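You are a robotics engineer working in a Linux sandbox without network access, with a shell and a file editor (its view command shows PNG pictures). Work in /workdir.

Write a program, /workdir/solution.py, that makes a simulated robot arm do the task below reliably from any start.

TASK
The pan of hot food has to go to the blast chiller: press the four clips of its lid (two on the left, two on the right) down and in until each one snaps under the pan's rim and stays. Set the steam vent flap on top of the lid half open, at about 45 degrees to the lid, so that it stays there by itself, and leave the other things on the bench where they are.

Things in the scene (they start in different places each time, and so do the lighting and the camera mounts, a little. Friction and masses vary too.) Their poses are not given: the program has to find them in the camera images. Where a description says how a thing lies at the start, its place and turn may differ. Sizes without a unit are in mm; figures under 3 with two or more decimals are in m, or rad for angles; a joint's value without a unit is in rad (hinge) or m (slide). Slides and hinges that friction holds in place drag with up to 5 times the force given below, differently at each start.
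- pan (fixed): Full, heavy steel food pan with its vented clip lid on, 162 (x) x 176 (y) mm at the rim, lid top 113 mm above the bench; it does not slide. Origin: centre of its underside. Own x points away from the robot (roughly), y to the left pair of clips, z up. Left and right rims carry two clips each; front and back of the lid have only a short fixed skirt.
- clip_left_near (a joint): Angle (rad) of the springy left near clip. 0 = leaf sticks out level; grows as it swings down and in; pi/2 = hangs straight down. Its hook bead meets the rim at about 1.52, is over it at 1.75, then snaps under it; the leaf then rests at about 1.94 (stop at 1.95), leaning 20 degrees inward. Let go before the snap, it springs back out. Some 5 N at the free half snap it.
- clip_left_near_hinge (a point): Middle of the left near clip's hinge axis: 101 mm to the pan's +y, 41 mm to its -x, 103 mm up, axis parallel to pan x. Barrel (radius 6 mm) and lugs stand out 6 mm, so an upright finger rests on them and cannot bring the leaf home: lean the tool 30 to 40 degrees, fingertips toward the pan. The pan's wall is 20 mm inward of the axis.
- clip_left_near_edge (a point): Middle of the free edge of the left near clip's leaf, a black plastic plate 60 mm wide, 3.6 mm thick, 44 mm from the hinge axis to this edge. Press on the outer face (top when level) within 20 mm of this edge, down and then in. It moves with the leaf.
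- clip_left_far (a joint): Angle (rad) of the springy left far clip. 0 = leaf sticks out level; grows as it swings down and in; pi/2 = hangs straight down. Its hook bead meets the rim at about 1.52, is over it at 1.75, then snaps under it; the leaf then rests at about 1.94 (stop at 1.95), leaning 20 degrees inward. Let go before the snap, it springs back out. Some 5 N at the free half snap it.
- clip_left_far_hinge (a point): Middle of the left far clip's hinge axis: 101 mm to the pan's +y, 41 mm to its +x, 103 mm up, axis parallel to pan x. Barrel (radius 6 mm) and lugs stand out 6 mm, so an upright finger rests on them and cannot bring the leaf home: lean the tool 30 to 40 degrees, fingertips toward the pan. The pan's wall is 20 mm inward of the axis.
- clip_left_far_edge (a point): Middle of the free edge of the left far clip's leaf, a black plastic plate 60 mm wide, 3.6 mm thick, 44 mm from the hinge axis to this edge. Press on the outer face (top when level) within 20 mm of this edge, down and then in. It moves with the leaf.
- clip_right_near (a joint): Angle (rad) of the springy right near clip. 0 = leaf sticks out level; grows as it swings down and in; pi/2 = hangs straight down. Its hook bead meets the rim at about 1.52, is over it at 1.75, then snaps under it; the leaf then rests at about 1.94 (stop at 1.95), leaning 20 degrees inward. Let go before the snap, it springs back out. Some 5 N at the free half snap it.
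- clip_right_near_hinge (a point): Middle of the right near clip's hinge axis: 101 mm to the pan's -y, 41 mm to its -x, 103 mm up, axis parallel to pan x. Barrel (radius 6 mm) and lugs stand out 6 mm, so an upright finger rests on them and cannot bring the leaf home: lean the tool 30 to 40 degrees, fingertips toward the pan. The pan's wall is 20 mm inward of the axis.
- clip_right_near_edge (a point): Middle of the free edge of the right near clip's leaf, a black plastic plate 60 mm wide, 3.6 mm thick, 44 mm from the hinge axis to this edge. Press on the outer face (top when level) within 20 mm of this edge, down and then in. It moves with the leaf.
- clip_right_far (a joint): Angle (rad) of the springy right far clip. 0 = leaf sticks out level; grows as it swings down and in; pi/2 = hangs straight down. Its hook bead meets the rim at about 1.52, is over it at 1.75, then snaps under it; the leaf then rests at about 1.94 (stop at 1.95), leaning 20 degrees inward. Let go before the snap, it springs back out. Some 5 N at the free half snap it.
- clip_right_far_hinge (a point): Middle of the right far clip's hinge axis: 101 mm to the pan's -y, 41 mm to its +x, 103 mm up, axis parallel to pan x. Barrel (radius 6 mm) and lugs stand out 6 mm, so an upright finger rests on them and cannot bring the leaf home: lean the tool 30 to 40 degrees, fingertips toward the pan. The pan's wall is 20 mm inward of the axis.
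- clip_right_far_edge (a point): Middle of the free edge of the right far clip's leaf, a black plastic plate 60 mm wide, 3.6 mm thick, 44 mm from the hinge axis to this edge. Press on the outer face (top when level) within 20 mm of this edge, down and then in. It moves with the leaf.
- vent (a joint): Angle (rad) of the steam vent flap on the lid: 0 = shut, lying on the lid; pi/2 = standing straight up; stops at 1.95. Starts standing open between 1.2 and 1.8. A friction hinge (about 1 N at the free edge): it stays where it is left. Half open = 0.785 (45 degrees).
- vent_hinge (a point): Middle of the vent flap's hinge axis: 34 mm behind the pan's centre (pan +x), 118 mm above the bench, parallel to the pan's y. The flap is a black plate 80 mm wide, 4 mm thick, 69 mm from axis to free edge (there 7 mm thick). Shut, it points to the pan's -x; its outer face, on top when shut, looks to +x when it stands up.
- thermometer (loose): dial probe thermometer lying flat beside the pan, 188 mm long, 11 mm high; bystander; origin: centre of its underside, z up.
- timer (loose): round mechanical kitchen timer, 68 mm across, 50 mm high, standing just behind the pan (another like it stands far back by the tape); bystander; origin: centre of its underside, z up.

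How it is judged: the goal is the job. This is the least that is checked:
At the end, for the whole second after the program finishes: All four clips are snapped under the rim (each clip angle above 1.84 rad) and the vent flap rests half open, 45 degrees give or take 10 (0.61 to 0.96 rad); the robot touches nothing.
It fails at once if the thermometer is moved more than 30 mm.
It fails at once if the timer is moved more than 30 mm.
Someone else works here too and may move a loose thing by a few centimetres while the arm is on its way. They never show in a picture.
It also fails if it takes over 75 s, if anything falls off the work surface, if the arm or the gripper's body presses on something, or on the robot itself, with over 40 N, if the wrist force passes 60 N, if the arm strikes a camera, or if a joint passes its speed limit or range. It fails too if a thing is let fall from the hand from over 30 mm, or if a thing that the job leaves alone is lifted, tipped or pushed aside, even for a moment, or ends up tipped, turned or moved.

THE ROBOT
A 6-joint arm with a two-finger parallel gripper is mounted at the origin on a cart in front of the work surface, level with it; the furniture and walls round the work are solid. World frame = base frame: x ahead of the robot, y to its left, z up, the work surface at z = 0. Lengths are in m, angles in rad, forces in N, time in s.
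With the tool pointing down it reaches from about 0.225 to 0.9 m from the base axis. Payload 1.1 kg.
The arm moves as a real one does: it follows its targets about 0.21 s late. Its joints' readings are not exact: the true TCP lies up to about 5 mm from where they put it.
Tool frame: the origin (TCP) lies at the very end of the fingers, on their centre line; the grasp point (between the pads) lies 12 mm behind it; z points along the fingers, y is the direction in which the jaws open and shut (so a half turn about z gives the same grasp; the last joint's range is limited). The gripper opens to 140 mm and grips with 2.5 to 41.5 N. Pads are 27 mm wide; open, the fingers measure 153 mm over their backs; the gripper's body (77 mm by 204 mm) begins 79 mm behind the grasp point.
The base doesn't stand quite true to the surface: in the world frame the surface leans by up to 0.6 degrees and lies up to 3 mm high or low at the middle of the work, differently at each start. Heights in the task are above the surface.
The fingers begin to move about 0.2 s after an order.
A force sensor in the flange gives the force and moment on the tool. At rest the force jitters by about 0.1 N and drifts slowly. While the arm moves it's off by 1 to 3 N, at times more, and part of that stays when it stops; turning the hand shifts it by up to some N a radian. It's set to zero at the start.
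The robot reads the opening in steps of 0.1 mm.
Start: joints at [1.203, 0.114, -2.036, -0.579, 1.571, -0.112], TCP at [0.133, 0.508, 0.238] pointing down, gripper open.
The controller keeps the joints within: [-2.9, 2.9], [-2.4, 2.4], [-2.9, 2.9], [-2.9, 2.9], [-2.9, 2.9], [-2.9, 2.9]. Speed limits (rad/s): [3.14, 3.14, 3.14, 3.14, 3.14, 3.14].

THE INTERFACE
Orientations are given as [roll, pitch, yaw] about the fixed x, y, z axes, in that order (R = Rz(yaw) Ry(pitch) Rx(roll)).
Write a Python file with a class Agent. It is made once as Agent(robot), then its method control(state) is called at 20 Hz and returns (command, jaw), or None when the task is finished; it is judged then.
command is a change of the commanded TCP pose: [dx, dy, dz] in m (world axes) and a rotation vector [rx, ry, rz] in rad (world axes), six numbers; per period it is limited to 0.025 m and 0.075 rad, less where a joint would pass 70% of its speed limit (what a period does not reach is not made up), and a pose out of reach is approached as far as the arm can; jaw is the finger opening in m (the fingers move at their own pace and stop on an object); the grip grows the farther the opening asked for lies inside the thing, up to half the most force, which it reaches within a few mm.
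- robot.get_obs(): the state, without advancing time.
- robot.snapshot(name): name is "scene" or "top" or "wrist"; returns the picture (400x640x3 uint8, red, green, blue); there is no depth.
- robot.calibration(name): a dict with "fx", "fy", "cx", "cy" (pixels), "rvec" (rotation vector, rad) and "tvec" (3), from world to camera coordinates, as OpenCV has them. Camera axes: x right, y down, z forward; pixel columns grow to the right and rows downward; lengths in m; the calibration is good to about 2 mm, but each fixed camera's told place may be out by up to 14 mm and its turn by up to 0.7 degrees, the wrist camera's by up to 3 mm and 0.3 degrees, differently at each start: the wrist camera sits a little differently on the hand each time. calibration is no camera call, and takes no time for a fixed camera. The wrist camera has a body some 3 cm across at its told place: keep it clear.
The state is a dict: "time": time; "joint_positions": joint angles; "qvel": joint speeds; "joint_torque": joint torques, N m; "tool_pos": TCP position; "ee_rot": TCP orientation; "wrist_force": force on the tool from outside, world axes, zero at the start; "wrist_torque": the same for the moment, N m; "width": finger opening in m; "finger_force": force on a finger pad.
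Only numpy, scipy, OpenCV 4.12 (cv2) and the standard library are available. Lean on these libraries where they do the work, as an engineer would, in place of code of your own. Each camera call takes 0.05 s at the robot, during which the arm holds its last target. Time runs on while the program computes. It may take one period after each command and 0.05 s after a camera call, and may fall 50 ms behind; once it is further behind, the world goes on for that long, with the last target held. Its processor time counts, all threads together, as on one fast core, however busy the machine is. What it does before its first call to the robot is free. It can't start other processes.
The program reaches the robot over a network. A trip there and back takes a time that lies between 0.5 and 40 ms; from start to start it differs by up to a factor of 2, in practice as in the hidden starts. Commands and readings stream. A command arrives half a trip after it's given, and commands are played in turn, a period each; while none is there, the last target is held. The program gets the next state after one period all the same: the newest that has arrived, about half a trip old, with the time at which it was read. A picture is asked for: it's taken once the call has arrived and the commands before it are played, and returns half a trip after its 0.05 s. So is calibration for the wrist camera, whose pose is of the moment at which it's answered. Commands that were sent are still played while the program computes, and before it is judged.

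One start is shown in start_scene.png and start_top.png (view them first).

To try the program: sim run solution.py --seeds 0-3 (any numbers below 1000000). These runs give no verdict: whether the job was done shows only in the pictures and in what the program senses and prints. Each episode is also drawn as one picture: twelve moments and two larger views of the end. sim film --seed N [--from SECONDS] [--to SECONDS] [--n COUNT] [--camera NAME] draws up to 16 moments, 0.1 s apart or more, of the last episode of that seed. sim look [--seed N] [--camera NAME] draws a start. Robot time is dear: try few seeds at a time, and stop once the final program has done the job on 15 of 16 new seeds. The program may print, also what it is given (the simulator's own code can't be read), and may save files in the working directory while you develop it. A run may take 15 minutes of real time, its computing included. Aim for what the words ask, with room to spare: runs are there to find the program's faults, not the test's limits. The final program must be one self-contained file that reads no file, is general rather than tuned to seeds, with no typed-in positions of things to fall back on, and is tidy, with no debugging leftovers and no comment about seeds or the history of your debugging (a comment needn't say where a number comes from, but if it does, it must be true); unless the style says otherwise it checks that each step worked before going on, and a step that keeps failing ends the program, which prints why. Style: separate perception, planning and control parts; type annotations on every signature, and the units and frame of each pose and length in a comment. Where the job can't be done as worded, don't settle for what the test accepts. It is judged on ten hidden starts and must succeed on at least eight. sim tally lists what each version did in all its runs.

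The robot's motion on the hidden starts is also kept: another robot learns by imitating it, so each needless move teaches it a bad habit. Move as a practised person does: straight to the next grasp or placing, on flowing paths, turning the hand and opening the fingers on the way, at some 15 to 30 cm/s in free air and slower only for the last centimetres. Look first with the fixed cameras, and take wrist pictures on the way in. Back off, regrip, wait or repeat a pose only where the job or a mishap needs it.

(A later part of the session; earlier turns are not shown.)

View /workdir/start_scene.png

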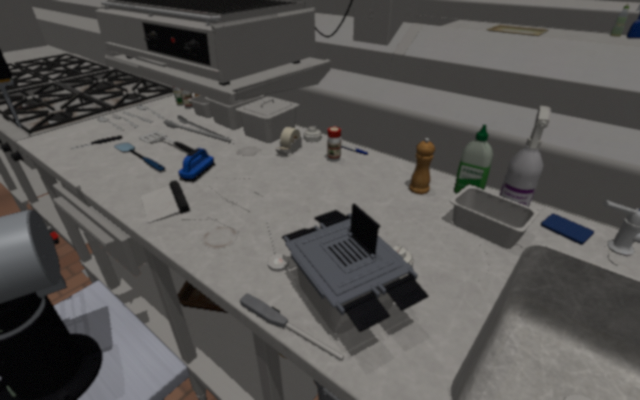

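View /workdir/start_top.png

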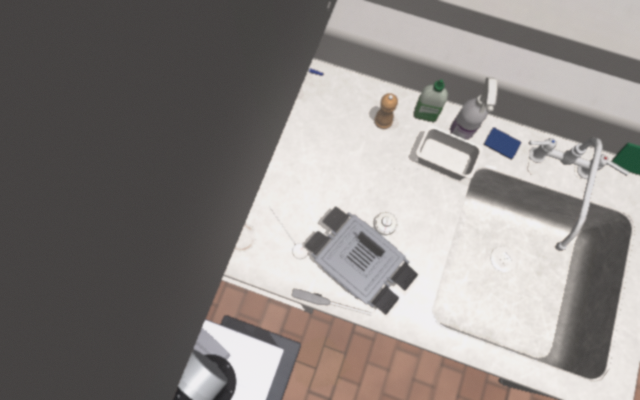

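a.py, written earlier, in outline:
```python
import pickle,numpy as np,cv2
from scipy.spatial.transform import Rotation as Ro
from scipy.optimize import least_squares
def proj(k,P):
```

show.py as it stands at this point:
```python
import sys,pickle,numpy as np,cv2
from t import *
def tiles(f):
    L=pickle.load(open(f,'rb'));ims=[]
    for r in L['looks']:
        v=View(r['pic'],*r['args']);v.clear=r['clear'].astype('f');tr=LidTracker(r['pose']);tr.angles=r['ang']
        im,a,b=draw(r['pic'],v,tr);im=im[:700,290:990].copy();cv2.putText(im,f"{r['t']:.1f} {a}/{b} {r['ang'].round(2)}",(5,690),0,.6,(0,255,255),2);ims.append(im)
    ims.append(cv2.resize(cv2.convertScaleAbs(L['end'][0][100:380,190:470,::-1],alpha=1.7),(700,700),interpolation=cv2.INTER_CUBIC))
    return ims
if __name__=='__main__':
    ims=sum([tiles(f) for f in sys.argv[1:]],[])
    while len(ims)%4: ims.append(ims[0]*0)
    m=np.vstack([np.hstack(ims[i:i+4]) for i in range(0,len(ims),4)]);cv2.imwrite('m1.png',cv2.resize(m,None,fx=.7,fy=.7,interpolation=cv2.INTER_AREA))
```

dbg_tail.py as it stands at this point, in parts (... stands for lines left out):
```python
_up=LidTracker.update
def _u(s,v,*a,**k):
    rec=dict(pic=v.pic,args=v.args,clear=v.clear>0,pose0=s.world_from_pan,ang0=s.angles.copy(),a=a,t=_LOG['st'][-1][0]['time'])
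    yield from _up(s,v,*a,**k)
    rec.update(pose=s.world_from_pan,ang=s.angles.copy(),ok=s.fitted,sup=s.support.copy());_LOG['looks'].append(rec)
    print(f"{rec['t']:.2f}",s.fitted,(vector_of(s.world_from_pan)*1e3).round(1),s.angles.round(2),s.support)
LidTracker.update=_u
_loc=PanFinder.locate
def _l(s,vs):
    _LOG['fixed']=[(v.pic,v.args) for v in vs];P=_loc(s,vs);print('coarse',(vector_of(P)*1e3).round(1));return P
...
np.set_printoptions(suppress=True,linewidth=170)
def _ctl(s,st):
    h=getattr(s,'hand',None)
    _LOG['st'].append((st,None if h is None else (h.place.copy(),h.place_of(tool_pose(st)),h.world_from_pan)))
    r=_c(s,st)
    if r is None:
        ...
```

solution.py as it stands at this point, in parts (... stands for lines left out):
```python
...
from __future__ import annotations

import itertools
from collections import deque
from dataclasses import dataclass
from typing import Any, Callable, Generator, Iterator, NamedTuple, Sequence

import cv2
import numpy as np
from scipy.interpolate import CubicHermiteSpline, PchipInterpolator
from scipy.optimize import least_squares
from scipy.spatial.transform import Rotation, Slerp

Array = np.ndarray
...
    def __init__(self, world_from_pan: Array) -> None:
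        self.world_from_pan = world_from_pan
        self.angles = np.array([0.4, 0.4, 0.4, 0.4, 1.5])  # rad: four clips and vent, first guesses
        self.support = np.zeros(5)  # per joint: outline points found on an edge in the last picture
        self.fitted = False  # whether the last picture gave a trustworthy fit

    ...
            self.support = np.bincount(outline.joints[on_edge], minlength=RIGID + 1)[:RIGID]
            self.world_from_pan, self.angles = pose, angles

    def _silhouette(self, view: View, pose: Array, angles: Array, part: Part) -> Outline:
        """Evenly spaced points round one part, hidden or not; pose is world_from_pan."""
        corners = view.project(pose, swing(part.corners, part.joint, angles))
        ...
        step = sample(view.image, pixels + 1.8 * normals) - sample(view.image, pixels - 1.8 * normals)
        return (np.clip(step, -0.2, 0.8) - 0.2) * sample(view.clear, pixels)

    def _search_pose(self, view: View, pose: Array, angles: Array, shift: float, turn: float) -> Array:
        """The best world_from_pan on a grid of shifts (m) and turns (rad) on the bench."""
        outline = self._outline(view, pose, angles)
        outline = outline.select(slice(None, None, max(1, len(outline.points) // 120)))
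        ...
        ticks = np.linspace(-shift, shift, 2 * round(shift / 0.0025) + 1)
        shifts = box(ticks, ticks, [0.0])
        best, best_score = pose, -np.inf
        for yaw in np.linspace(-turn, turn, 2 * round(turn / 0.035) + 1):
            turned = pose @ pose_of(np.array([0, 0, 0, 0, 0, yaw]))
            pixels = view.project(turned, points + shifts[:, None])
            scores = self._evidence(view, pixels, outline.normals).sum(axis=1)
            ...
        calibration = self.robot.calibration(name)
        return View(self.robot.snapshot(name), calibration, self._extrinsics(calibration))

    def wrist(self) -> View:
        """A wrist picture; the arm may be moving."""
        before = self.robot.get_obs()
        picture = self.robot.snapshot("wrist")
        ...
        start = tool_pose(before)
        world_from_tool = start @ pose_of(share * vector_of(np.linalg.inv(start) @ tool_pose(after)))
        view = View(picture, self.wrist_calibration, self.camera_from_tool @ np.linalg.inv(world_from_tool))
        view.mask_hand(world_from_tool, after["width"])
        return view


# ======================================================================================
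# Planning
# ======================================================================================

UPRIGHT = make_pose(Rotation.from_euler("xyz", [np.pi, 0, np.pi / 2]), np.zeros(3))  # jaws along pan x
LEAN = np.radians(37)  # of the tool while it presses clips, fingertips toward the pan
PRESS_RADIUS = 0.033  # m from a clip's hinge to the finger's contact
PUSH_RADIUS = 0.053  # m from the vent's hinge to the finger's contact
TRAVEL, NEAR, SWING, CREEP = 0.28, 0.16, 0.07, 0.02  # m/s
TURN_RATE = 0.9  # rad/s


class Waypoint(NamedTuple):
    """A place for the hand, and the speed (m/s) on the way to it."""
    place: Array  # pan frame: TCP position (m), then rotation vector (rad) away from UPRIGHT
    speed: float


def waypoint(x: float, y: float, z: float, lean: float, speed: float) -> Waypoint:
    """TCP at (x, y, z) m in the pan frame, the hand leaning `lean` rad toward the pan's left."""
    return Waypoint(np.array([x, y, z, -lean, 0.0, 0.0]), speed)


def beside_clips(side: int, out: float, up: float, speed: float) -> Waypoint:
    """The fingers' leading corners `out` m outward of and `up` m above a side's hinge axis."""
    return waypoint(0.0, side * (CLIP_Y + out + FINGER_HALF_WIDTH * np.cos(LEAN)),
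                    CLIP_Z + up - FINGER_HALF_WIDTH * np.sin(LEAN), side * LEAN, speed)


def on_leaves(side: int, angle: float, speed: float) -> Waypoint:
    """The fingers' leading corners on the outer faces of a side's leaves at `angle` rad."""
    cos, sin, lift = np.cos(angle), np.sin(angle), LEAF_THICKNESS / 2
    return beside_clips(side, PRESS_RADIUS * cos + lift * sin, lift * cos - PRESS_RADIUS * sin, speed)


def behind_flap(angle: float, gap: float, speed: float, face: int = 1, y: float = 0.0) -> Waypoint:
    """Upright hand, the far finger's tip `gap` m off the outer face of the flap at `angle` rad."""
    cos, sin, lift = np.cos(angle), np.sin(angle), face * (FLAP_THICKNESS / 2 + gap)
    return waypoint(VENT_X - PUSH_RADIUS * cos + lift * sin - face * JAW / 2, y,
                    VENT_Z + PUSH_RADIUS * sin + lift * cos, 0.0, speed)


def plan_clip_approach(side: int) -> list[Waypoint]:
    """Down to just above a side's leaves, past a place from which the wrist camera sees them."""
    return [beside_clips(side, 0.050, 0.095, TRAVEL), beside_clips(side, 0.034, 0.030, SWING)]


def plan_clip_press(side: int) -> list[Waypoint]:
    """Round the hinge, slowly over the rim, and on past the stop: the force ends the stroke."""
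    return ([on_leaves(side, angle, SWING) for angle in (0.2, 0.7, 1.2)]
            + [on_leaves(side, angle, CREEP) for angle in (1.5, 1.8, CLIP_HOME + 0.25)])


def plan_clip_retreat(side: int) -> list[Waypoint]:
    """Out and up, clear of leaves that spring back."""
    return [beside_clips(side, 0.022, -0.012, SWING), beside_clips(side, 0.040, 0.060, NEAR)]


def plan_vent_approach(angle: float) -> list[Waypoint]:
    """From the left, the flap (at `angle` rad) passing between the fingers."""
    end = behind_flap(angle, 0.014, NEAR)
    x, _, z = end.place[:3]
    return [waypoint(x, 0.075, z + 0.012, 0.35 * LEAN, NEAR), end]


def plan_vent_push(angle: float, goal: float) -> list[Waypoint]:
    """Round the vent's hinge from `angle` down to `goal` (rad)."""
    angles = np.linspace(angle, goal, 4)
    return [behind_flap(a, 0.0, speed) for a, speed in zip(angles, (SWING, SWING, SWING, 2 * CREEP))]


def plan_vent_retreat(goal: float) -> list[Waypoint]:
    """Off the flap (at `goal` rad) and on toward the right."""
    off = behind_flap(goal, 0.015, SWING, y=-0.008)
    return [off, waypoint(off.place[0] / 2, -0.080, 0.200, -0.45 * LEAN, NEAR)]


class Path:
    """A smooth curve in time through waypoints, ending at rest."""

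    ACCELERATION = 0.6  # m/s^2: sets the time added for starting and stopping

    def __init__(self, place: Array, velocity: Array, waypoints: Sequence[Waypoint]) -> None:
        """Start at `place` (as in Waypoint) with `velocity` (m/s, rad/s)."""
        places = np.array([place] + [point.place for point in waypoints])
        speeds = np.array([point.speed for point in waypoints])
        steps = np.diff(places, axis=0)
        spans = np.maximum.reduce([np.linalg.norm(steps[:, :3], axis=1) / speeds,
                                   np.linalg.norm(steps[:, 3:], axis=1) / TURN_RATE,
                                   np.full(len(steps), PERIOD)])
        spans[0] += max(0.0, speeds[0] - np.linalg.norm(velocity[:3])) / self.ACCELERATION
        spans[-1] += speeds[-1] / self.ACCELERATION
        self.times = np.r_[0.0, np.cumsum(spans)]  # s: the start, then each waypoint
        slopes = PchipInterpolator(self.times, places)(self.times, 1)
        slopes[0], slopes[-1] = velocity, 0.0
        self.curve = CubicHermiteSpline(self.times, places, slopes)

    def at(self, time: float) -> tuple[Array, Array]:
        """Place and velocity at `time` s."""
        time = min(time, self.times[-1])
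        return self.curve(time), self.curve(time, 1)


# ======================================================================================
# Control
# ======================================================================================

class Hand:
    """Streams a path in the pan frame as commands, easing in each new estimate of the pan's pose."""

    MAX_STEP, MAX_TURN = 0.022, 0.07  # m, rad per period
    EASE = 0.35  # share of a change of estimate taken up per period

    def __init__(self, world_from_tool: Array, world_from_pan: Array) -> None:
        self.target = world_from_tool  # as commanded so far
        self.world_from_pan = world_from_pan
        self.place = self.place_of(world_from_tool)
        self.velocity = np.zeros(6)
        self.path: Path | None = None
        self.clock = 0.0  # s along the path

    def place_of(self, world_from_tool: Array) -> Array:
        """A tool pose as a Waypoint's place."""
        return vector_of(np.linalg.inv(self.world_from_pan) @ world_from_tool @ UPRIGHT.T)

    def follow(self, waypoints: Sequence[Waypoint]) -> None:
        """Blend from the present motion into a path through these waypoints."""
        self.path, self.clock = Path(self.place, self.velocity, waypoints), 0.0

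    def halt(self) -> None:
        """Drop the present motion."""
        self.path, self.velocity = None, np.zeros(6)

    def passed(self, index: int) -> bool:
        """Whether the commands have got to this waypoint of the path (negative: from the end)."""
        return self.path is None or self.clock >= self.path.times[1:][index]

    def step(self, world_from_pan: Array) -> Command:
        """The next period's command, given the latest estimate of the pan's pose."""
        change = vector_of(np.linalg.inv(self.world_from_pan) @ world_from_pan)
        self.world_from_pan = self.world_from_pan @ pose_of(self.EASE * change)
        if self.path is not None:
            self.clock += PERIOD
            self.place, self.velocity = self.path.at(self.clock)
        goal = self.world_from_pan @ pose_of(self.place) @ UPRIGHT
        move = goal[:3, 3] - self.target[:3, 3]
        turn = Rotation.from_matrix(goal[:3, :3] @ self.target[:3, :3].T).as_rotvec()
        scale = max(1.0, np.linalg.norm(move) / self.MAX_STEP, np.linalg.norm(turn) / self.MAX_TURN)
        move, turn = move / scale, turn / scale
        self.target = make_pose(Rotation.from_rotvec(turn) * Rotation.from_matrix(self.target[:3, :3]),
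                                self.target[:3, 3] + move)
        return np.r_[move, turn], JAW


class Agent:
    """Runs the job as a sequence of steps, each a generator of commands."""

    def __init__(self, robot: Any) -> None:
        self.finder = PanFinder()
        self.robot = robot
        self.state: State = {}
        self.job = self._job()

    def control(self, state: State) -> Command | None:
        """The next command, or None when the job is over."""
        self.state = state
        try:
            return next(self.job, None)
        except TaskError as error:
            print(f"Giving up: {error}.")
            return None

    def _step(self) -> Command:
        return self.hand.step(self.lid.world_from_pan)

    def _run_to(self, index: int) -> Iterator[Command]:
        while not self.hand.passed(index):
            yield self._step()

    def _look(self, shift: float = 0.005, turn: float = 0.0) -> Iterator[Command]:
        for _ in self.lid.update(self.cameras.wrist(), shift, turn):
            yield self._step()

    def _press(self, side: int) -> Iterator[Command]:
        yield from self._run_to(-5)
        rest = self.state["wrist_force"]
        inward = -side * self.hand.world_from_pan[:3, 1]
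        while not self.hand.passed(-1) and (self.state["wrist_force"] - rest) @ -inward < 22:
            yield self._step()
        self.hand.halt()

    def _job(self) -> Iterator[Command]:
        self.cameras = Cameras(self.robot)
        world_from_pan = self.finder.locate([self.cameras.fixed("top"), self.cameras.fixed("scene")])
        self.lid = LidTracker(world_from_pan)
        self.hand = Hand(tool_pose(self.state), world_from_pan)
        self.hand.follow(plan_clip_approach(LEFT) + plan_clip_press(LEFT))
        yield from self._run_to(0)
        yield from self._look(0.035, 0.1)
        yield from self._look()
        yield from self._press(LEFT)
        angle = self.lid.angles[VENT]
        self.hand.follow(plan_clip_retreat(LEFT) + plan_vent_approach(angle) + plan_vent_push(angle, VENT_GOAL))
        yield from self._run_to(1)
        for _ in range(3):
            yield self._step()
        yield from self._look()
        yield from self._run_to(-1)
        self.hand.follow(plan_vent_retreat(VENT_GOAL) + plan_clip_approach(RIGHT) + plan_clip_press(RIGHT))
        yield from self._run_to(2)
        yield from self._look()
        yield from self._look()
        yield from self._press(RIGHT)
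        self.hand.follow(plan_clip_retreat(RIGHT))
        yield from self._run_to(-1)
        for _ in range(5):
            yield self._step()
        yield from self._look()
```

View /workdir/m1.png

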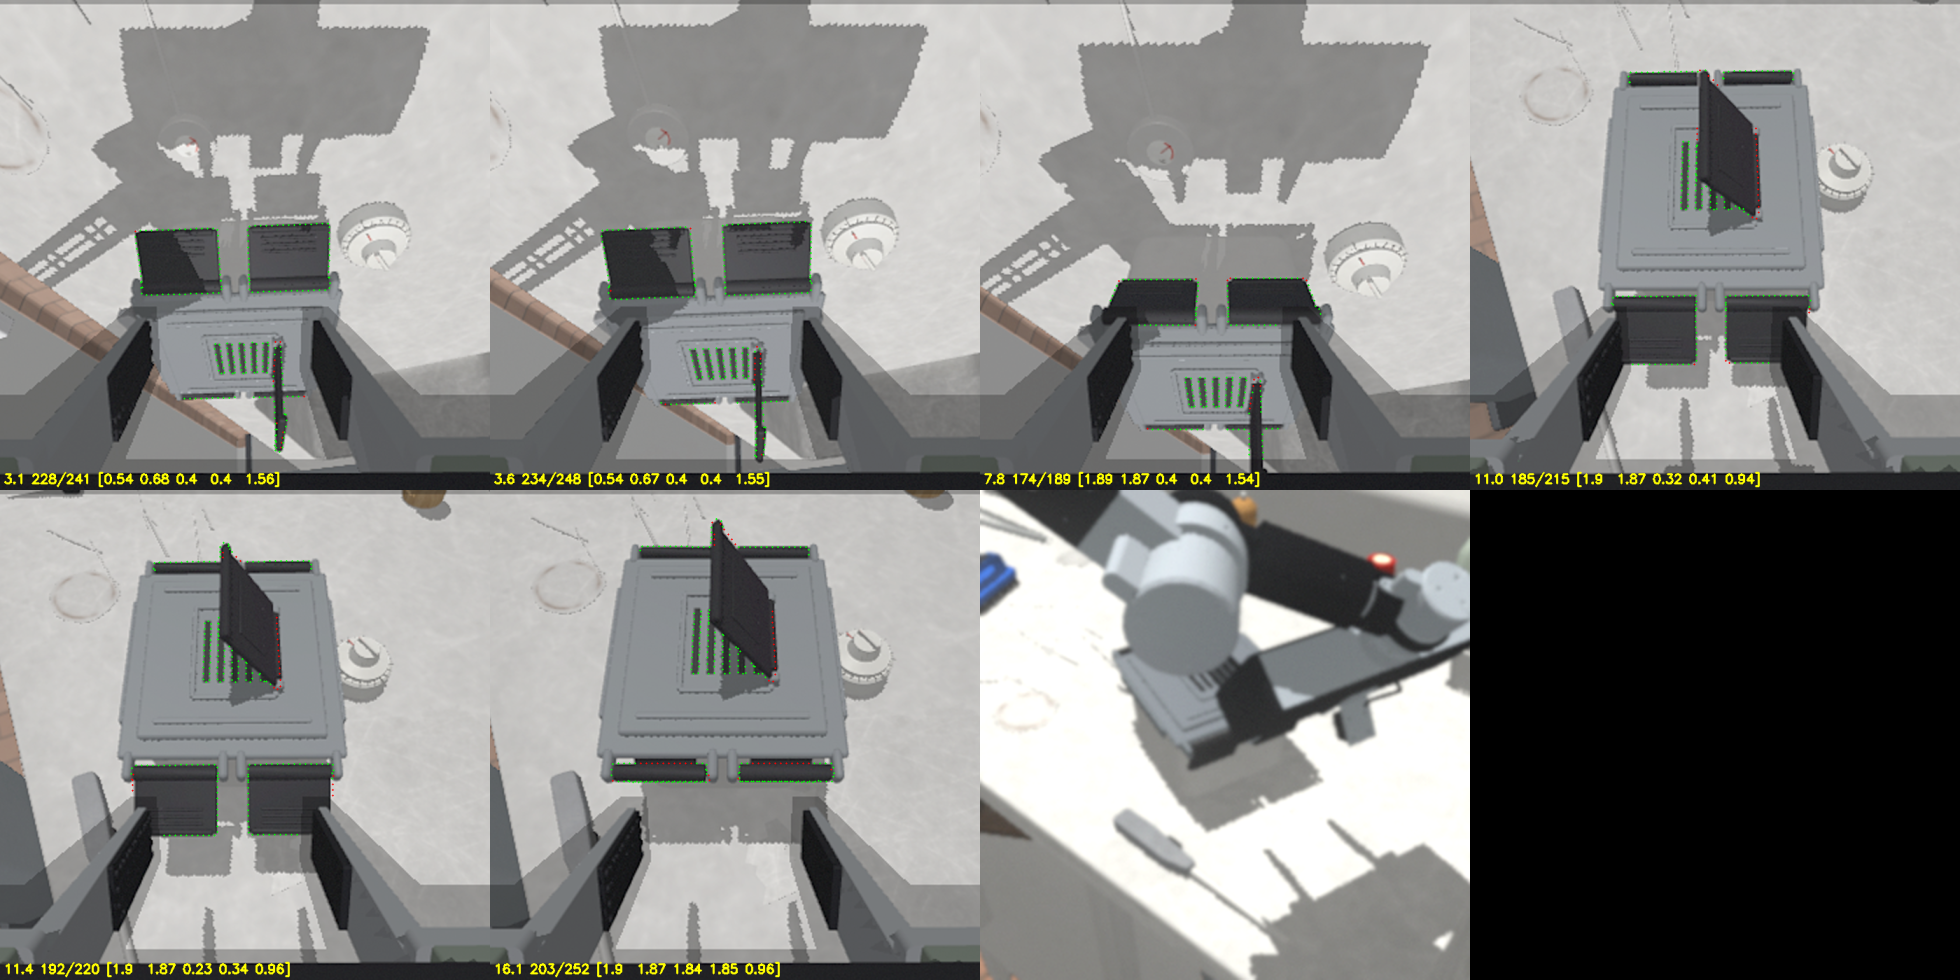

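```bash
cd /workdir; python - <<'E'
s=open('solution.py').read()
s=s[:s.index("UPRIGHT = make_pose")]
s=s.replace("from collections import deque\nfrom dataclasses import dataclass\n","").replace("Any, Callable, Generator, Iterator,","Any, Generator, Iterator,").replace("import Rotation, Slerp","import Rotation")
# tracker: work in a few pieces, remember which joints were seen
a=s.index("        self.support = np.zeros(5)");b=s.index("    def _silhouette")
s=s[:a]+'''        self.support = np.zeros(5, int)  # per joint: outline points on an edge in the last good fit

    def update(self, view: View, shift: float, turn: float) -> Generator[None, None, bool]:
        """Fit a picture, searching `shift` (m) and `turn` (rad) about the last pose; True if it fits."""
        angles = self.angles.copy()
        pose = yield from self._search_pose(view, self.world_from_pan, angles, shift, turn)
        pose, _ = self._refine(view, pose, angles, self._outline(view, pose, angles, [RIGID]), 3.0)
        for joint in range(5):
            if joint in (0, 3):
                yield
            angles[joint] = self._search_angle(view, pose, angles, joint)
        yield
        for reach in (4.0, 2.0):
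            pose, angles = self._refine(view, pose, angles, self._outline(view, pose, angles), reach)
        outline = self._outline(view, pose, angles)
        offsets, found = self._find_edges(view, outline, 2.0)
        on_edge = found & (np.abs(offsets) < 1.2)
        if on_edge.sum() < max(self.MIN_POINTS, self.MIN_SHARE * len(on_edge)):
            return False
        self.support = np.bincount(outline.joints[on_edge], minlength=RIGID + 1)[:RIGID]
        self.world_from_pan, self.angles = pose, angles
        return True

'''+s[b:]
s=s.replace("def _search_pose(self, view: View, pose: Array, angles: Array, shift: float, turn: float) -> Array:","def _search_pose(self, view: View, pose: Array, angles: Array, shift: float,\n                     turn: float) -> Generator[None, None, Array]:")
s=s.replace('''        for yaw in np.linspace(-turn, turn, 2 * round(turn / 0.035) + 1):
''','''        for count, yaw in enumerate(np.linspace(-turn, turn, 2 * round(turn / 0.035) + 1)):
            if count % 3 == 2:
                yield
''')
s=s.replace('''    def wrist(self) -> View:
        """A wrist picture; the arm may be moving."""''','''    def wrist(self) -> tuple[View, Array]:
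        """A wrist picture and world_from_tool at that moment; the arm may be moving."""''').replace('''after["width"])
        return view
''','''after["width"])
        return view, world_from_tool
''')
s+='''UPRIGHT = make_pose(Rotation.from_euler("xyz", [np.pi, 0, np.pi / 2]), np.zeros(3))  # jaws along pan x
LEAN = np.radians(37)  # of the tool while it presses clips, fingertips toward the pan
PRESS_RADIUS = 0.034  # m from a clip's hinge to the finger's contact
PRESS_OVERTRAVEL = 0.032  # m inward of the hinge at which a stroke runs out; the arm yields under load
PUSH_RADIUS = 0.053  # m from the vent's hinge to the finger's contact
TRAVEL, NEAR, SWING, CREEP = 0.28, 0.17, 0.08, 0.025  # m/s
TURN_RATE = 1.0  # rad/s


class Waypoint(NamedTuple):
    """A place for the hand, the speed (m/s) on the way to it, and a name to wait for it by."""
    place: Array  # pan frame: TCP position (m), then rotation vector (rad) away from UPRIGHT
    speed: float
    name: str = ""


def place_of(world_from_tool: Array, world_from_pan: Array) -> Array:
    """A tool pose as a Waypoint's place."""
    return vector_of(np.linalg.inv(world_from_pan) @ world_from_tool @ UPRIGHT.T)


def waypoint(x: float, y: float, z: float, lean: float, speed: float, name: str = "") -> Waypoint:
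    """TCP at (x, y, z) m in the pan frame, the hand leaning `lean` rad toward the pan's left."""
    return Waypoint(np.array([x, y, z, -lean, 0.0, 0.0]), speed, name)


def beside_clips(side: int, out: float, up: float, speed: float, name: str = "") -> Waypoint:
    """The fingers' leading corners `out` m outward of and `up` m above a side's hinge axis."""
    return waypoint(0.0, side * (CLIP_Y + out + FINGER_HALF_WIDTH * np.cos(LEAN)),
                    CLIP_Z + up - FINGER_HALF_WIDTH * np.sin(LEAN), side * LEAN, speed, name)


def press_depth(side: int, place: Array) -> float:
    """How far (m) the fingers' leading corners are inward of a side's hinge axis."""
    return CLIP_Y + FINGER_HALF_WIDTH * np.cos(LEAN) - side * place[1]


def behind_flap(angle: float, gap: float, speed: float, name: str = "") -> Waypoint:
    """Upright hand, the far finger's tip `gap` m off the outer face of the flap at `angle` rad."""
    cos, sin, lift = np.cos(angle), np.sin(angle), FLAP_THICKNESS / 2 + gap
    return waypoint(VENT_X - PUSH_RADIUS * cos + lift * sin - JAW / 2, 0.0,
                    VENT_Z + PUSH_RADIUS * sin + lift * cos, 0.0, speed, name)


def before_flap(angle: float, gap: float, speed: float) -> Waypoint:
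    """Upright hand, the near finger's pad `gap` m before the free edge of the flap at `angle` rad."""
    radius = FLAP_LENGTH - FLAP_BEAD / 2
    return waypoint(VENT_X - radius * np.cos(angle) - FLAP_BEAD / 2 - gap + JAW / 2, 0.0,
                    VENT_Z + radius * np.sin(angle) - 0.012, 0.0, speed)


def pushed_angle(place: Array) -> float:
    """The angle (rad) of a flap that lies against the far finger's tip."""
    ahead, up = VENT_X - place[0] - JAW / 2, place[2] - VENT_Z
    return float(np.arctan2(up, ahead) - FLAP_THICKNESS / 2 / np.hypot(ahead, up))


def plan_first_view() -> list[Waypoint]:
    """To where the wrist camera sees the lid, high enough to make up for the fixed cameras' errors."""
    return [beside_clips(LEFT, 0.070, 0.125, TRAVEL, "view")]


def plan_clip_press(side: int) -> list[Waypoint]:
    """Down onto a side's leaves, round their hinge, then level and slowly inward over the rim."""
    arc = [beside_clips(side, PRESS_RADIUS * np.cos(angle), -PRESS_RADIUS * np.sin(angle), speed)
           for angle, speed in ((0.1, 0.12), (0.7, SWING), (1.3, SWING))]
    return [beside_clips(side, PRESS_RADIUS + 0.003, 0.030, NEAR, "above leaves"), *arc,
            beside_clips(side, 0.0, -PRESS_RADIUS, CREEP),
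            beside_clips(side, -PRESS_OVERTRAVEL, -PRESS_RADIUS, CREEP)]


def plan_clip_retreat(side: int) -> list[Waypoint]:
    """Out and up, clear of the barrels and of any leaf that springs back."""
    return [beside_clips(side, 0.022, -0.016, 0.12), beside_clips(side, 0.036, 0.045, NEAR, "view")]


def plan_vent_entry(side: int, first: Waypoint) -> list[Waypoint]:
    """In from one side to the waypoint `first`, the flap passing between the fingers."""
    x, _, z = first.place[:3]
    return [waypoint(x, side * 0.075, z + 0.006, side * 0.4 * LEAN, NEAR), first]


def plan_vent_push(side: int, angle: float) -> list[Waypoint]:
    """Round the vent's hinge from `angle` rad to past half open; a flap too far shut is raised first."""
    if angle > VENT_GOAL:
        path = plan_vent_entry(side, behind_flap(angle, 0.012, NEAR, "behind flap"))
    else:
        raised = VENT_GOAL + 0.4
        path = plan_vent_entry(side, before_flap(angle, 0.010, NEAR))
        path += [before_flap(a, 0.0, 2 * CREEP) for a in np.linspace(angle, raised, 3)]
        path.append(behind_flap(raised, 0.012, SWING, "behind flap"))
        angle = raised
    stages = [angle] + [a for a in VENT_GOAL + np.array([0.7, 0.45, 0.25, 0.0, -0.3]) if a < angle - 0.08]
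    return path + [behind_flap(a, 0.0, SWING if a > VENT_GOAL + 0.2 else CREEP) for a in stages]


def plan_vent_exit() -> list[Waypoint]:
    """Off the half-open flap and on to the right, from where the wrist camera sees the whole lid."""
    off = behind_flap(VENT_GOAL, 0.012, SWING)
    return [off, waypoint(off.place[0] / 2, -0.075, off.place[2] + 0.012, -0.55 * LEAN, NEAR, "view")]


class Path:
    """A smooth curve in time through waypoints, ending at rest."""

    ACCELERATION = 0.8  # m/s^2: sets the time added for starting and stopping

    def __init__(self, place: Array, velocity: Array, waypoints: Sequence[Waypoint]) -> None:
        """Start at `place` (as in Waypoint) with `velocity` (m/s, rad/s)."""
        places = np.array([place] + [point.place for point in waypoints])
        speeds = np.array([point.speed for point in waypoints])
        steps = np.diff(places, axis=0)
        spans = np.maximum.reduce([np.linalg.norm(steps[:, :3], axis=1) / speeds,
                                   np.linalg.norm(steps[:, 3:], axis=1) / TURN_RATE,
                                   np.full(len(steps), PERIOD)])
        spans[0] += max(0.0, speeds[0] - np.linalg.norm(velocity[:3])) / self.ACCELERATION
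        spans[-1] += speeds[-1] / self.ACCELERATION
        times = np.r_[0.0, np.cumsum(spans)]
        slopes = PchipInterpolator(times, places)(times, 1)
        slopes[0], slopes[-1] = velocity, 0.0
        self.curve = CubicHermiteSpline(times, places, slopes)
        self.arrivals = {point.name: time for point, time in zip(waypoints, times[1:])}  # s
        self.arrivals["end"] = times[-1]

    def at(self, time: float) -> tuple[Array, Array]:
        """Place and velocity at `time` s."""
        time = min(time, self.arrivals["end"])
        return self.curve(time), self.curve(time, 1)


# ======================================================================================
# Control
# ======================================================================================

class Hand:
    """Streams a path in the pan frame as commands, easing in each new estimate of the pan's pose."""

    MAX_STEP, MAX_TURN = 0.022, 0.07  # m, rad per period
    EASE = 0.3  # share of a change of estimate taken up per period
    LAG = 0.2  # s by which the arm trails its commands

    def __init__(self, world_from_tool: Array, world_from_pan: Array) -> None:
        self.target = world_from_tool  # as commanded so far
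        self.world_from_pan = world_from_pan
        self.place, self.velocity = place_of(world_from_tool, world_from_pan), np.zeros(6)
        self.follow([Waypoint(self.place, CREEP)])

    def follow(self, waypoints: Sequence[Waypoint]) -> None:
        """Blend from the present motion into a path through these waypoints."""
        self.path = Path(self.place, self.velocity, waypoints)
        self.clock = 0.0  # s along the path

    def back_off(self, waypoints: Sequence[Waypoint]) -> None:
        """Follow these waypoints at once, without running on in the present direction."""
        self.velocity = np.zeros(6)
        self.follow(waypoints)

    def reached(self, name: str) -> bool:
        """Whether the arm has had the time to get to the named waypoint."""
        return self.clock >= self.path.arrivals[name] + self.LAG

    def step(self, world_from_pan: Array, advance: bool) -> Command:
        """The next period's command, given the latest estimate of the pan's pose."""
        change = vector_of(np.linalg.inv(self.world_from_pan) @ world_from_pan)
        self.world_from_pan = self.world_from_pan @ pose_of(self.EASE * change)
        if advance:
            self.clock += PERIOD
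            self.place, self.velocity = self.path.at(self.clock)
        goal = self.world_from_pan @ pose_of(self.place) @ UPRIGHT
        move = goal[:3, 3] - self.target[:3, 3]
        turn = Rotation.from_matrix(goal[:3, :3] @ self.target[:3, :3].T).as_rotvec()
        scale = max(1.0, np.linalg.norm(move) / self.MAX_STEP, np.linalg.norm(turn) / self.MAX_TURN)
        move, turn = move / scale, turn / scale
        self.target = make_pose(Rotation.from_rotvec(turn) * Rotation.from_matrix(self.target[:3, :3]),
                                self.target[:3, 3] + move)
        return np.r_[move, turn], JAW


class Agent:
    """Runs the job as a sequence of checked steps, each a generator of commands."""

    ATTEMPTS = 3
    RIM_FORCE = 7.0  # N on both fingers: more than the leaves' springs, so the hooks are on the rim
    SNAP_TRAVEL = 0.008  # m from there until the hooks are over the rim
    HOME_DEPTH = 0.017  # m inward of the hinge: the leaves' stop, and a little for errors
    PRESS_LIMIT, PUSH_LIMIT, CRASH_LIMIT = 40.0, 25.0, 52.0  # N
    SNAPPED = 1.7  # rad: a free leaf seen beyond this has not sprung back
    VENT_CHECK = 1.08  # rad: where the flap is looked at during the push
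    VENT_RUN_ON = 0.05  # rad that the flap still turns once the hand is told to back off
    VENT_TOLERANCE = 0.09  # rad
    VENT_WIDEST = 1.85  # rad: allowed for when the flap's angle was not seen
    MIN_SUPPORT = 10  # outline points needed to believe the flap's angle

    cameras: Cameras
    lid: LidTracker
    hand: Hand

    def __init__(self, robot: Any) -> None:
        self.finder = PanFinder()
        self.robot = robot
        self.state: State = {}
        self.vent_offset = 0.0  # rad: the flap's true angle less what the finger's place implies
        self.job = self._job()

    def control(self, state: State) -> Command | None:
        """The next command, or None when the job is over."""
        self.state = state
        try:
            if np.linalg.norm(state["wrist_force"]) > self.CRASH_LIMIT:
                raise TaskError("the hand has run into something")
            return next(self.job, None)
        except TaskError as error:
            print(f"Giving up: {error}.")
            return None

    def _job(self) -> Iterator[Command]:
        """The whole job. Each step is checked while the hand is already heading for the next."""
        self.cameras = Cameras(self.robot)
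        world_from_pan = self.finder.locate([self.cameras.fixed("top"), self.cameras.fixed("scene")])
        self.lid = LidTracker(world_from_pan)
        self.hand = Hand(tool_pose(self.state), world_from_pan)
        self.hand.follow(plan_first_view() + plan_clip_press(LEFT))
        yield from self._look_from_view(shift=0.035, turn=0.1)
        flap = self.lid.angles[VENT] if self.lid.support[VENT] >= self.MIN_SUPPORT else self.VENT_WIDEST
        yield from self._close_clips(LEFT, then=plan_vent_push(LEFT, flap))
        yield from self._set_vent(flap, then=plan_clip_press(RIGHT))
        yield from self._close_clips(RIGHT, then=[])
        if not self._snapped(LEFT) or abs(self.lid.angles[VENT] - VENT_GOAL) > np.radians(10):
            raise TaskError("the left clips or the vent have not stayed as they were set")
        print(f"Done: four clips snapped, vent at {np.degrees(self.lid.angles[VENT]):.0f} degrees.")

    def _close_clips(self, side: int, then: list[Waypoint]) -> Iterator[Command]:
        """Finish the press that is under way, check it, and leave the hand heading along `then`."""
        for _ in range(self.ATTEMPTS):
            yield from self._press(side)
            self.hand.back_off(plan_clip_retreat(side) + then)
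            self.lid.angles[list(CLIPS[side])] = CLIP_HOME
            yield from self._look_from_view()
            if self._snapped(side):
                return
            self.hand.follow([beside_clips(side, 0.040, 0.055, NEAR)] + plan_clip_press(side))
        raise TaskError(f"the {'left' if side == LEFT else 'right'} clips keep springing back")

    def _snapped(self, side: int) -> bool:
        """Whether the last picture had both clips of a side home."""
        return bool(np.all(self.lid.angles[list(CLIPS[side])] > self.SNAPPED))

    def _press(self, side: int) -> Iterator[Command]:
        """Go on with a stroke until the hooks are felt to have passed over the rim."""
        yield from self._run_to("above leaves")
        unloaded = self.state["wrist_force"]
        outward = side * self.lid.world_from_pan[:3, 1]
        goal = self.HOME_DEPTH
        while not self.hand.reached("end"):
            force = self.state["wrist_force"] - unloaded
            depth = press_depth(side, self._place(tool_pose(self.state)))
            if force @ outward > self.RIM_FORCE and depth > -0.010:
                goal = min(goal, depth + self.SNAP_TRAVEL)
            if depth > goal or np.linalg.norm(force) > self.PRESS_LIMIT:
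                return
            yield self._step()

    def _set_vent(self, angle: float, then: list[Waypoint]) -> Iterator[Command]:
        """Finish the push from `angle` rad that is under way, check it, and head along `then`."""
        for _ in range(self.ATTEMPTS):
            yield from self._push(measure=angle > self.VENT_CHECK + 0.05)
            self.hand.back_off(plan_vent_exit() + then)
            self.lid.angles[VENT] = VENT_GOAL
            yield from self._look_from_view()
            if self.lid.support[VENT] < self.MIN_SUPPORT:
                raise TaskError("the wrist camera does not show the vent flap")
            angle = self.lid.angles[VENT]
            if abs(angle - VENT_GOAL) < self.VENT_TOLERANCE:
                return
            self.vent_offset += np.clip(angle - VENT_GOAL, -0.2, 0.2)
            self.hand.follow(plan_vent_push(RIGHT, angle))
        raise TaskError(f"the vent will not stay half open (it is at {np.degrees(angle):.0f} degrees)")

    def _push(self, measure: bool) -> Iterator[Command]:
        """Go on with a push until the flap is half open; `measure` takes a picture of it on the way."""
        yield from self._run_to("behind flap")
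        unloaded = self.state["wrist_force"]
        while not self.hand.reached("end"):
            angle = pushed_angle(self._place(tool_pose(self.state))) + self.vent_offset
            if (angle < VENT_GOAL + self.VENT_RUN_ON
                    or np.linalg.norm(self.state["wrist_force"] - unloaded) > self.PUSH_LIMIT):
                return
            if measure and angle < self.VENT_CHECK:
                measure = False
                self.lid.angles[VENT] = angle
                view, world_from_tool = self.cameras.wrist()
                fitted = yield from self._fit(view)
                offset = self.lid.angles[VENT] - pushed_angle(self._place(world_from_tool))
                if fitted and self.lid.support[VENT] >= self.MIN_SUPPORT and abs(offset) < 0.2:
                    self.vent_offset = offset
            else:
                yield self._step()

    def _look_from_view(self, shift: float = 0.005, turn: float = 0.0) -> Iterator[Command]:
        """Fit the lid in passing the "view" waypoint; if that fails, stop and search wider (m, rad)."""
        yield from self._run_to("view")
        for attempt in range(self.ATTEMPTS):
            view, _ = self.cameras.wrist()
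            if (yield from self._fit(view, shift + 0.01 * attempt, turn + 0.04 * attempt, attempt == 0)):
                return
        raise TaskError("the wrist camera does not show the lid where it should be")

    def _fit(self, view: View, shift: float = 0.005, turn: float = 0.0,
             advance: bool = True) -> Generator[Command, None, bool]:
        """Fit a picture (as LidTracker.update), giving a command between the pieces of work."""
        work = self.lid.update(view, shift, turn)
        while True:
            try:
                next(work)
            except StopIteration as finished:
                return finished.value
            yield self._step(advance)

    def _run_to(self, name: str) -> Iterator[Command]:
        """Follow the path as far as the named waypoint."""
        while not self.hand.reached(name):
            yield self._step()

    def _step(self, advance: bool = True) -> Command:
        """One period along the path, or in place."""
        return self.hand.step(self.lid.world_from_pan, advance)

    def _place(self, world_from_tool: Array) -> Array:
        """A tool pose in the pan frame, as in Waypoint."""
        return place_of(world_from_tool, self.lid.world_from_pan)
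'''
open('solution.py','w').write(s)
d=open('dbg_tail.py').read()
d=d.replace("    yield from _up(s,v,*a,**k)\n","    s.fitted=yield from _up(s,v,*a,**k)\n").replace("s.support)\nLid","s.support)\n    return s.fitted\nLid").replace("h.place_of(tool_pose(st))","place_of(tool_pose(st),h.world_from_pan)")
d+='''
_pr=Agent._press
def _p(s,side):
    n=len(_LOG['st']);yield from _pr(s,side)
    L=_LOG['st'][n:];W=s.lid.world_from_pan[:3,:3];d=np.array([press_depth(side,h[1]) for _,h in L]);k=np.argmax(np.array([h[1][2] for _,h in L])<.12)
    F=np.array([W.T@(st['wrist_force']-L[k][0]['wrist_force']) for st,_ in L]);f=F[:,1]*side;i=np.argmax(f>7)
    print(f" press {side} t {s.state['time']:.2f} pre {f[i-4]:.1f} contact {d[i]*1e3:.1f} peak {F[f.argmax()].round(1)} at {d[f.argmax()]*1e3:.1f} end {d[-1]*1e3:.1f} f {f[-1]:.1f}")
Agent._press=_p
_pu=Agent._push
def _p2(s,measure):
    yield from _pu(s,measure)
    print(f" push t {s.state['time']:.2f} offset {s.vent_offset:.3f} angle {pushed_angle(s._place(tool_pose(s.state)))+s.vent_offset:.3f}",s.state['wrist_force'].round(1))
Agent._push=_p2
'''
open('dbg_tail.py','w').write(d)
E
cat solution.py dbg_tail.py > dbg.py; sim run dbg.py --seeds 1-3; python show.py $(ls d/r_*|tail -3)
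```

View /workdir/m1.png

```text
seed 1: ran (14.27 s)
  peaks (forces smoothed over 0.04 s; joint_speed as a share of its limit): {'wrist_N': 23.16, 'joint_speed': 0.27}
  printed:
    coarse [615.  -60.    0.    0.    0.   87.3]
    2.86 True [616.4 -60.2  -0.9   3.2   7.6 116.1] [0.22 0.34 0.33 0.22 1.57] [31 32  8  8 33]
     press 1 t 4.96 pre 1.9 contact -4.1 peak [-7.7 20.  11. ] at -1.6 end 4.0 f 7.2
    6.06 True [616.9 -62.2  -1.    1.1  10.3 116.5] [1.9  1.88 0.33 0.23 1.56] [23 24  0  7 17]
    7.57 True [615.8 -59.    0.3   1.6  11.5 116.1] [1.85 1.87 0.69 0.1  1.08] [ 5  4  6  5 40]
     push t 8.12 offset 0.032 angle 0.829 [7.2 1.1 0.6]
    9.12 True [615.4 -59.7  -0.5  -0.9  17.7 119.3] [1.87 1.91 0.5  0.24 0.82] [ 1  2 26 19 29]
     press -1 t 11.37 pre 1.8 contact -0.3 peak [  5.7 -20.6  -9.5] at 1.7 end 12.6 f -0.6
    12.72 True [615.8 -61.2  -0.2  -6.9  14.5 118.9] [1.87 1.91 1.85 1.94 0.8 ] [ 0  0 17  1 25]
    Done: four clips snapped, vent at 46 degrees.
    d/r_1799215081306383012.pkl
seed 2: ran (14.49 s)
  peaks (forces smoothed over 0.04 s; joint_speed as a share of its limit): {'wrist_N': 26.32, 'joint_speed': 0.25}
  printed:
    coarse [ 570.  -115.     0.     0.     0.   -87.3]
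    2.97 True [ 565.4 -118.9   -1.2   13.6    0.7 -107.6] [0.43 0.56 0.07 0.   1.43] [30 32 11 11 35]
     press 1 t 5.08 pre 2.6 contact -5.2 peak [-9.6 21.6 13.8] at -2.3 end 3.6 f 8.7
    6.17 True [ 564.8 -122.7   -1.2    5.2    3.4 -105.9] [1.89 1.89 0.09 0.02 1.43] [24 25 10 11  9]
    7.59 True [ 564.5 -118.2    0.3    7.     3.6 -105.3] [ 1.66  1.66  0.42 -0.05  1.12] [21 16  9  4 27]
     push t 8.25 offset 0.059 angle 0.817 [ 3.1 -4.   2. ]
    9.30 True [ 565.3 -118.8   -1.7   14.1    1.9 -106.5] [1.66 1.68 0.1  0.03 0.87] [ 2  1 27 20 44]
     press -1 t 11.57 pre 1.3 contact 1.5 peak [  1.8 -18.9  -8.8] at 4.0 end 11.6 f 3.6
    12.92 True [ 565.3 -118.8   -1.3    1.1    3.  -108.6] [1.65 1.68 1.89 1.96 0.86] [ 0  0  5  1 16]
    Giving up: the left clips or the vent have not stayed as they were set.
    d/r_1799215083238347438.pkl
seed 3: ran (18.48 s)
  peaks (forces smoothed over 0.04 s; joint_speed as a share of its limit): {'wrist_N': 45.96, 'joint_speed': 0.42}
  printed:
    coarse [ 525.  -150.     0.     0.     0.   436.3]
    2.76 True [ 529.1 -145.4   -3.2    0.9    0.2  458.9] [0.12 0.4  0.26 0.1  1.65] [31 32 10  8 33]
     press 1 t 4.82 pre 1.1 contact -4.1 peak [-5.7 19.8 13.5] at -1.6 end 5.2 f 5.0
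    5.92 True [ 529.4 -145.4   -3.2   -3.8    1.   458. ] [1.88 1.89 0.23 0.07 1.63] [24 24 11  7 10]
    7.47 True [ 528.5 -143.4   -0.8   -3.8   -1.5  461.9] [1.66 1.67 0.53 0.04 1.11] [20 17  7  4 40]
     push t 8.12 offset 0.069 angle 0.834 [ 7.9  2.5 -0.8]
    9.18 True [ 529.4 -143.8   -1.5   -2.1   -1.5  462.1] [1.68 1.71 0.28 0.05 0.8 ] [ 2  2 28 20 30]
     press -1 t 11.32 pre 2.4 contact -1.4 peak [  4.7 -22.6 -15.5] at 1.6 end 8.0 f 4.0
    12.68 True [ 530.1 -144.3   -1.8   -3.7   -7.1  460.1] [1.67 1.71 0.95 1.94 0.79] [ 0  0 12  1 22]
     press -1 t 15.53 pre 0.3 contact 12.8 peak [  9.2 -33.4 -20.3] at 13.3 end 13.3 f 33.4
    16.93 True [ 530.3 -144.7   -1.3   -4.4   -7.7  460. ] [1.65 1.71 1.85 1.94 0.79] [ 0  0 17  1 20]
    Giving up: the left clips or the vent have not stayed as they were set.
    d/r_1799215084866920507.pkl
seed 1 drawn, picture: /workdir/pics/film_7_1.png
seed 2 drawn, picture: /workdir/pics/film_7_2.png
seed 3 drawn, picture: /workdir/pics/film_7_3.png
3 run
```

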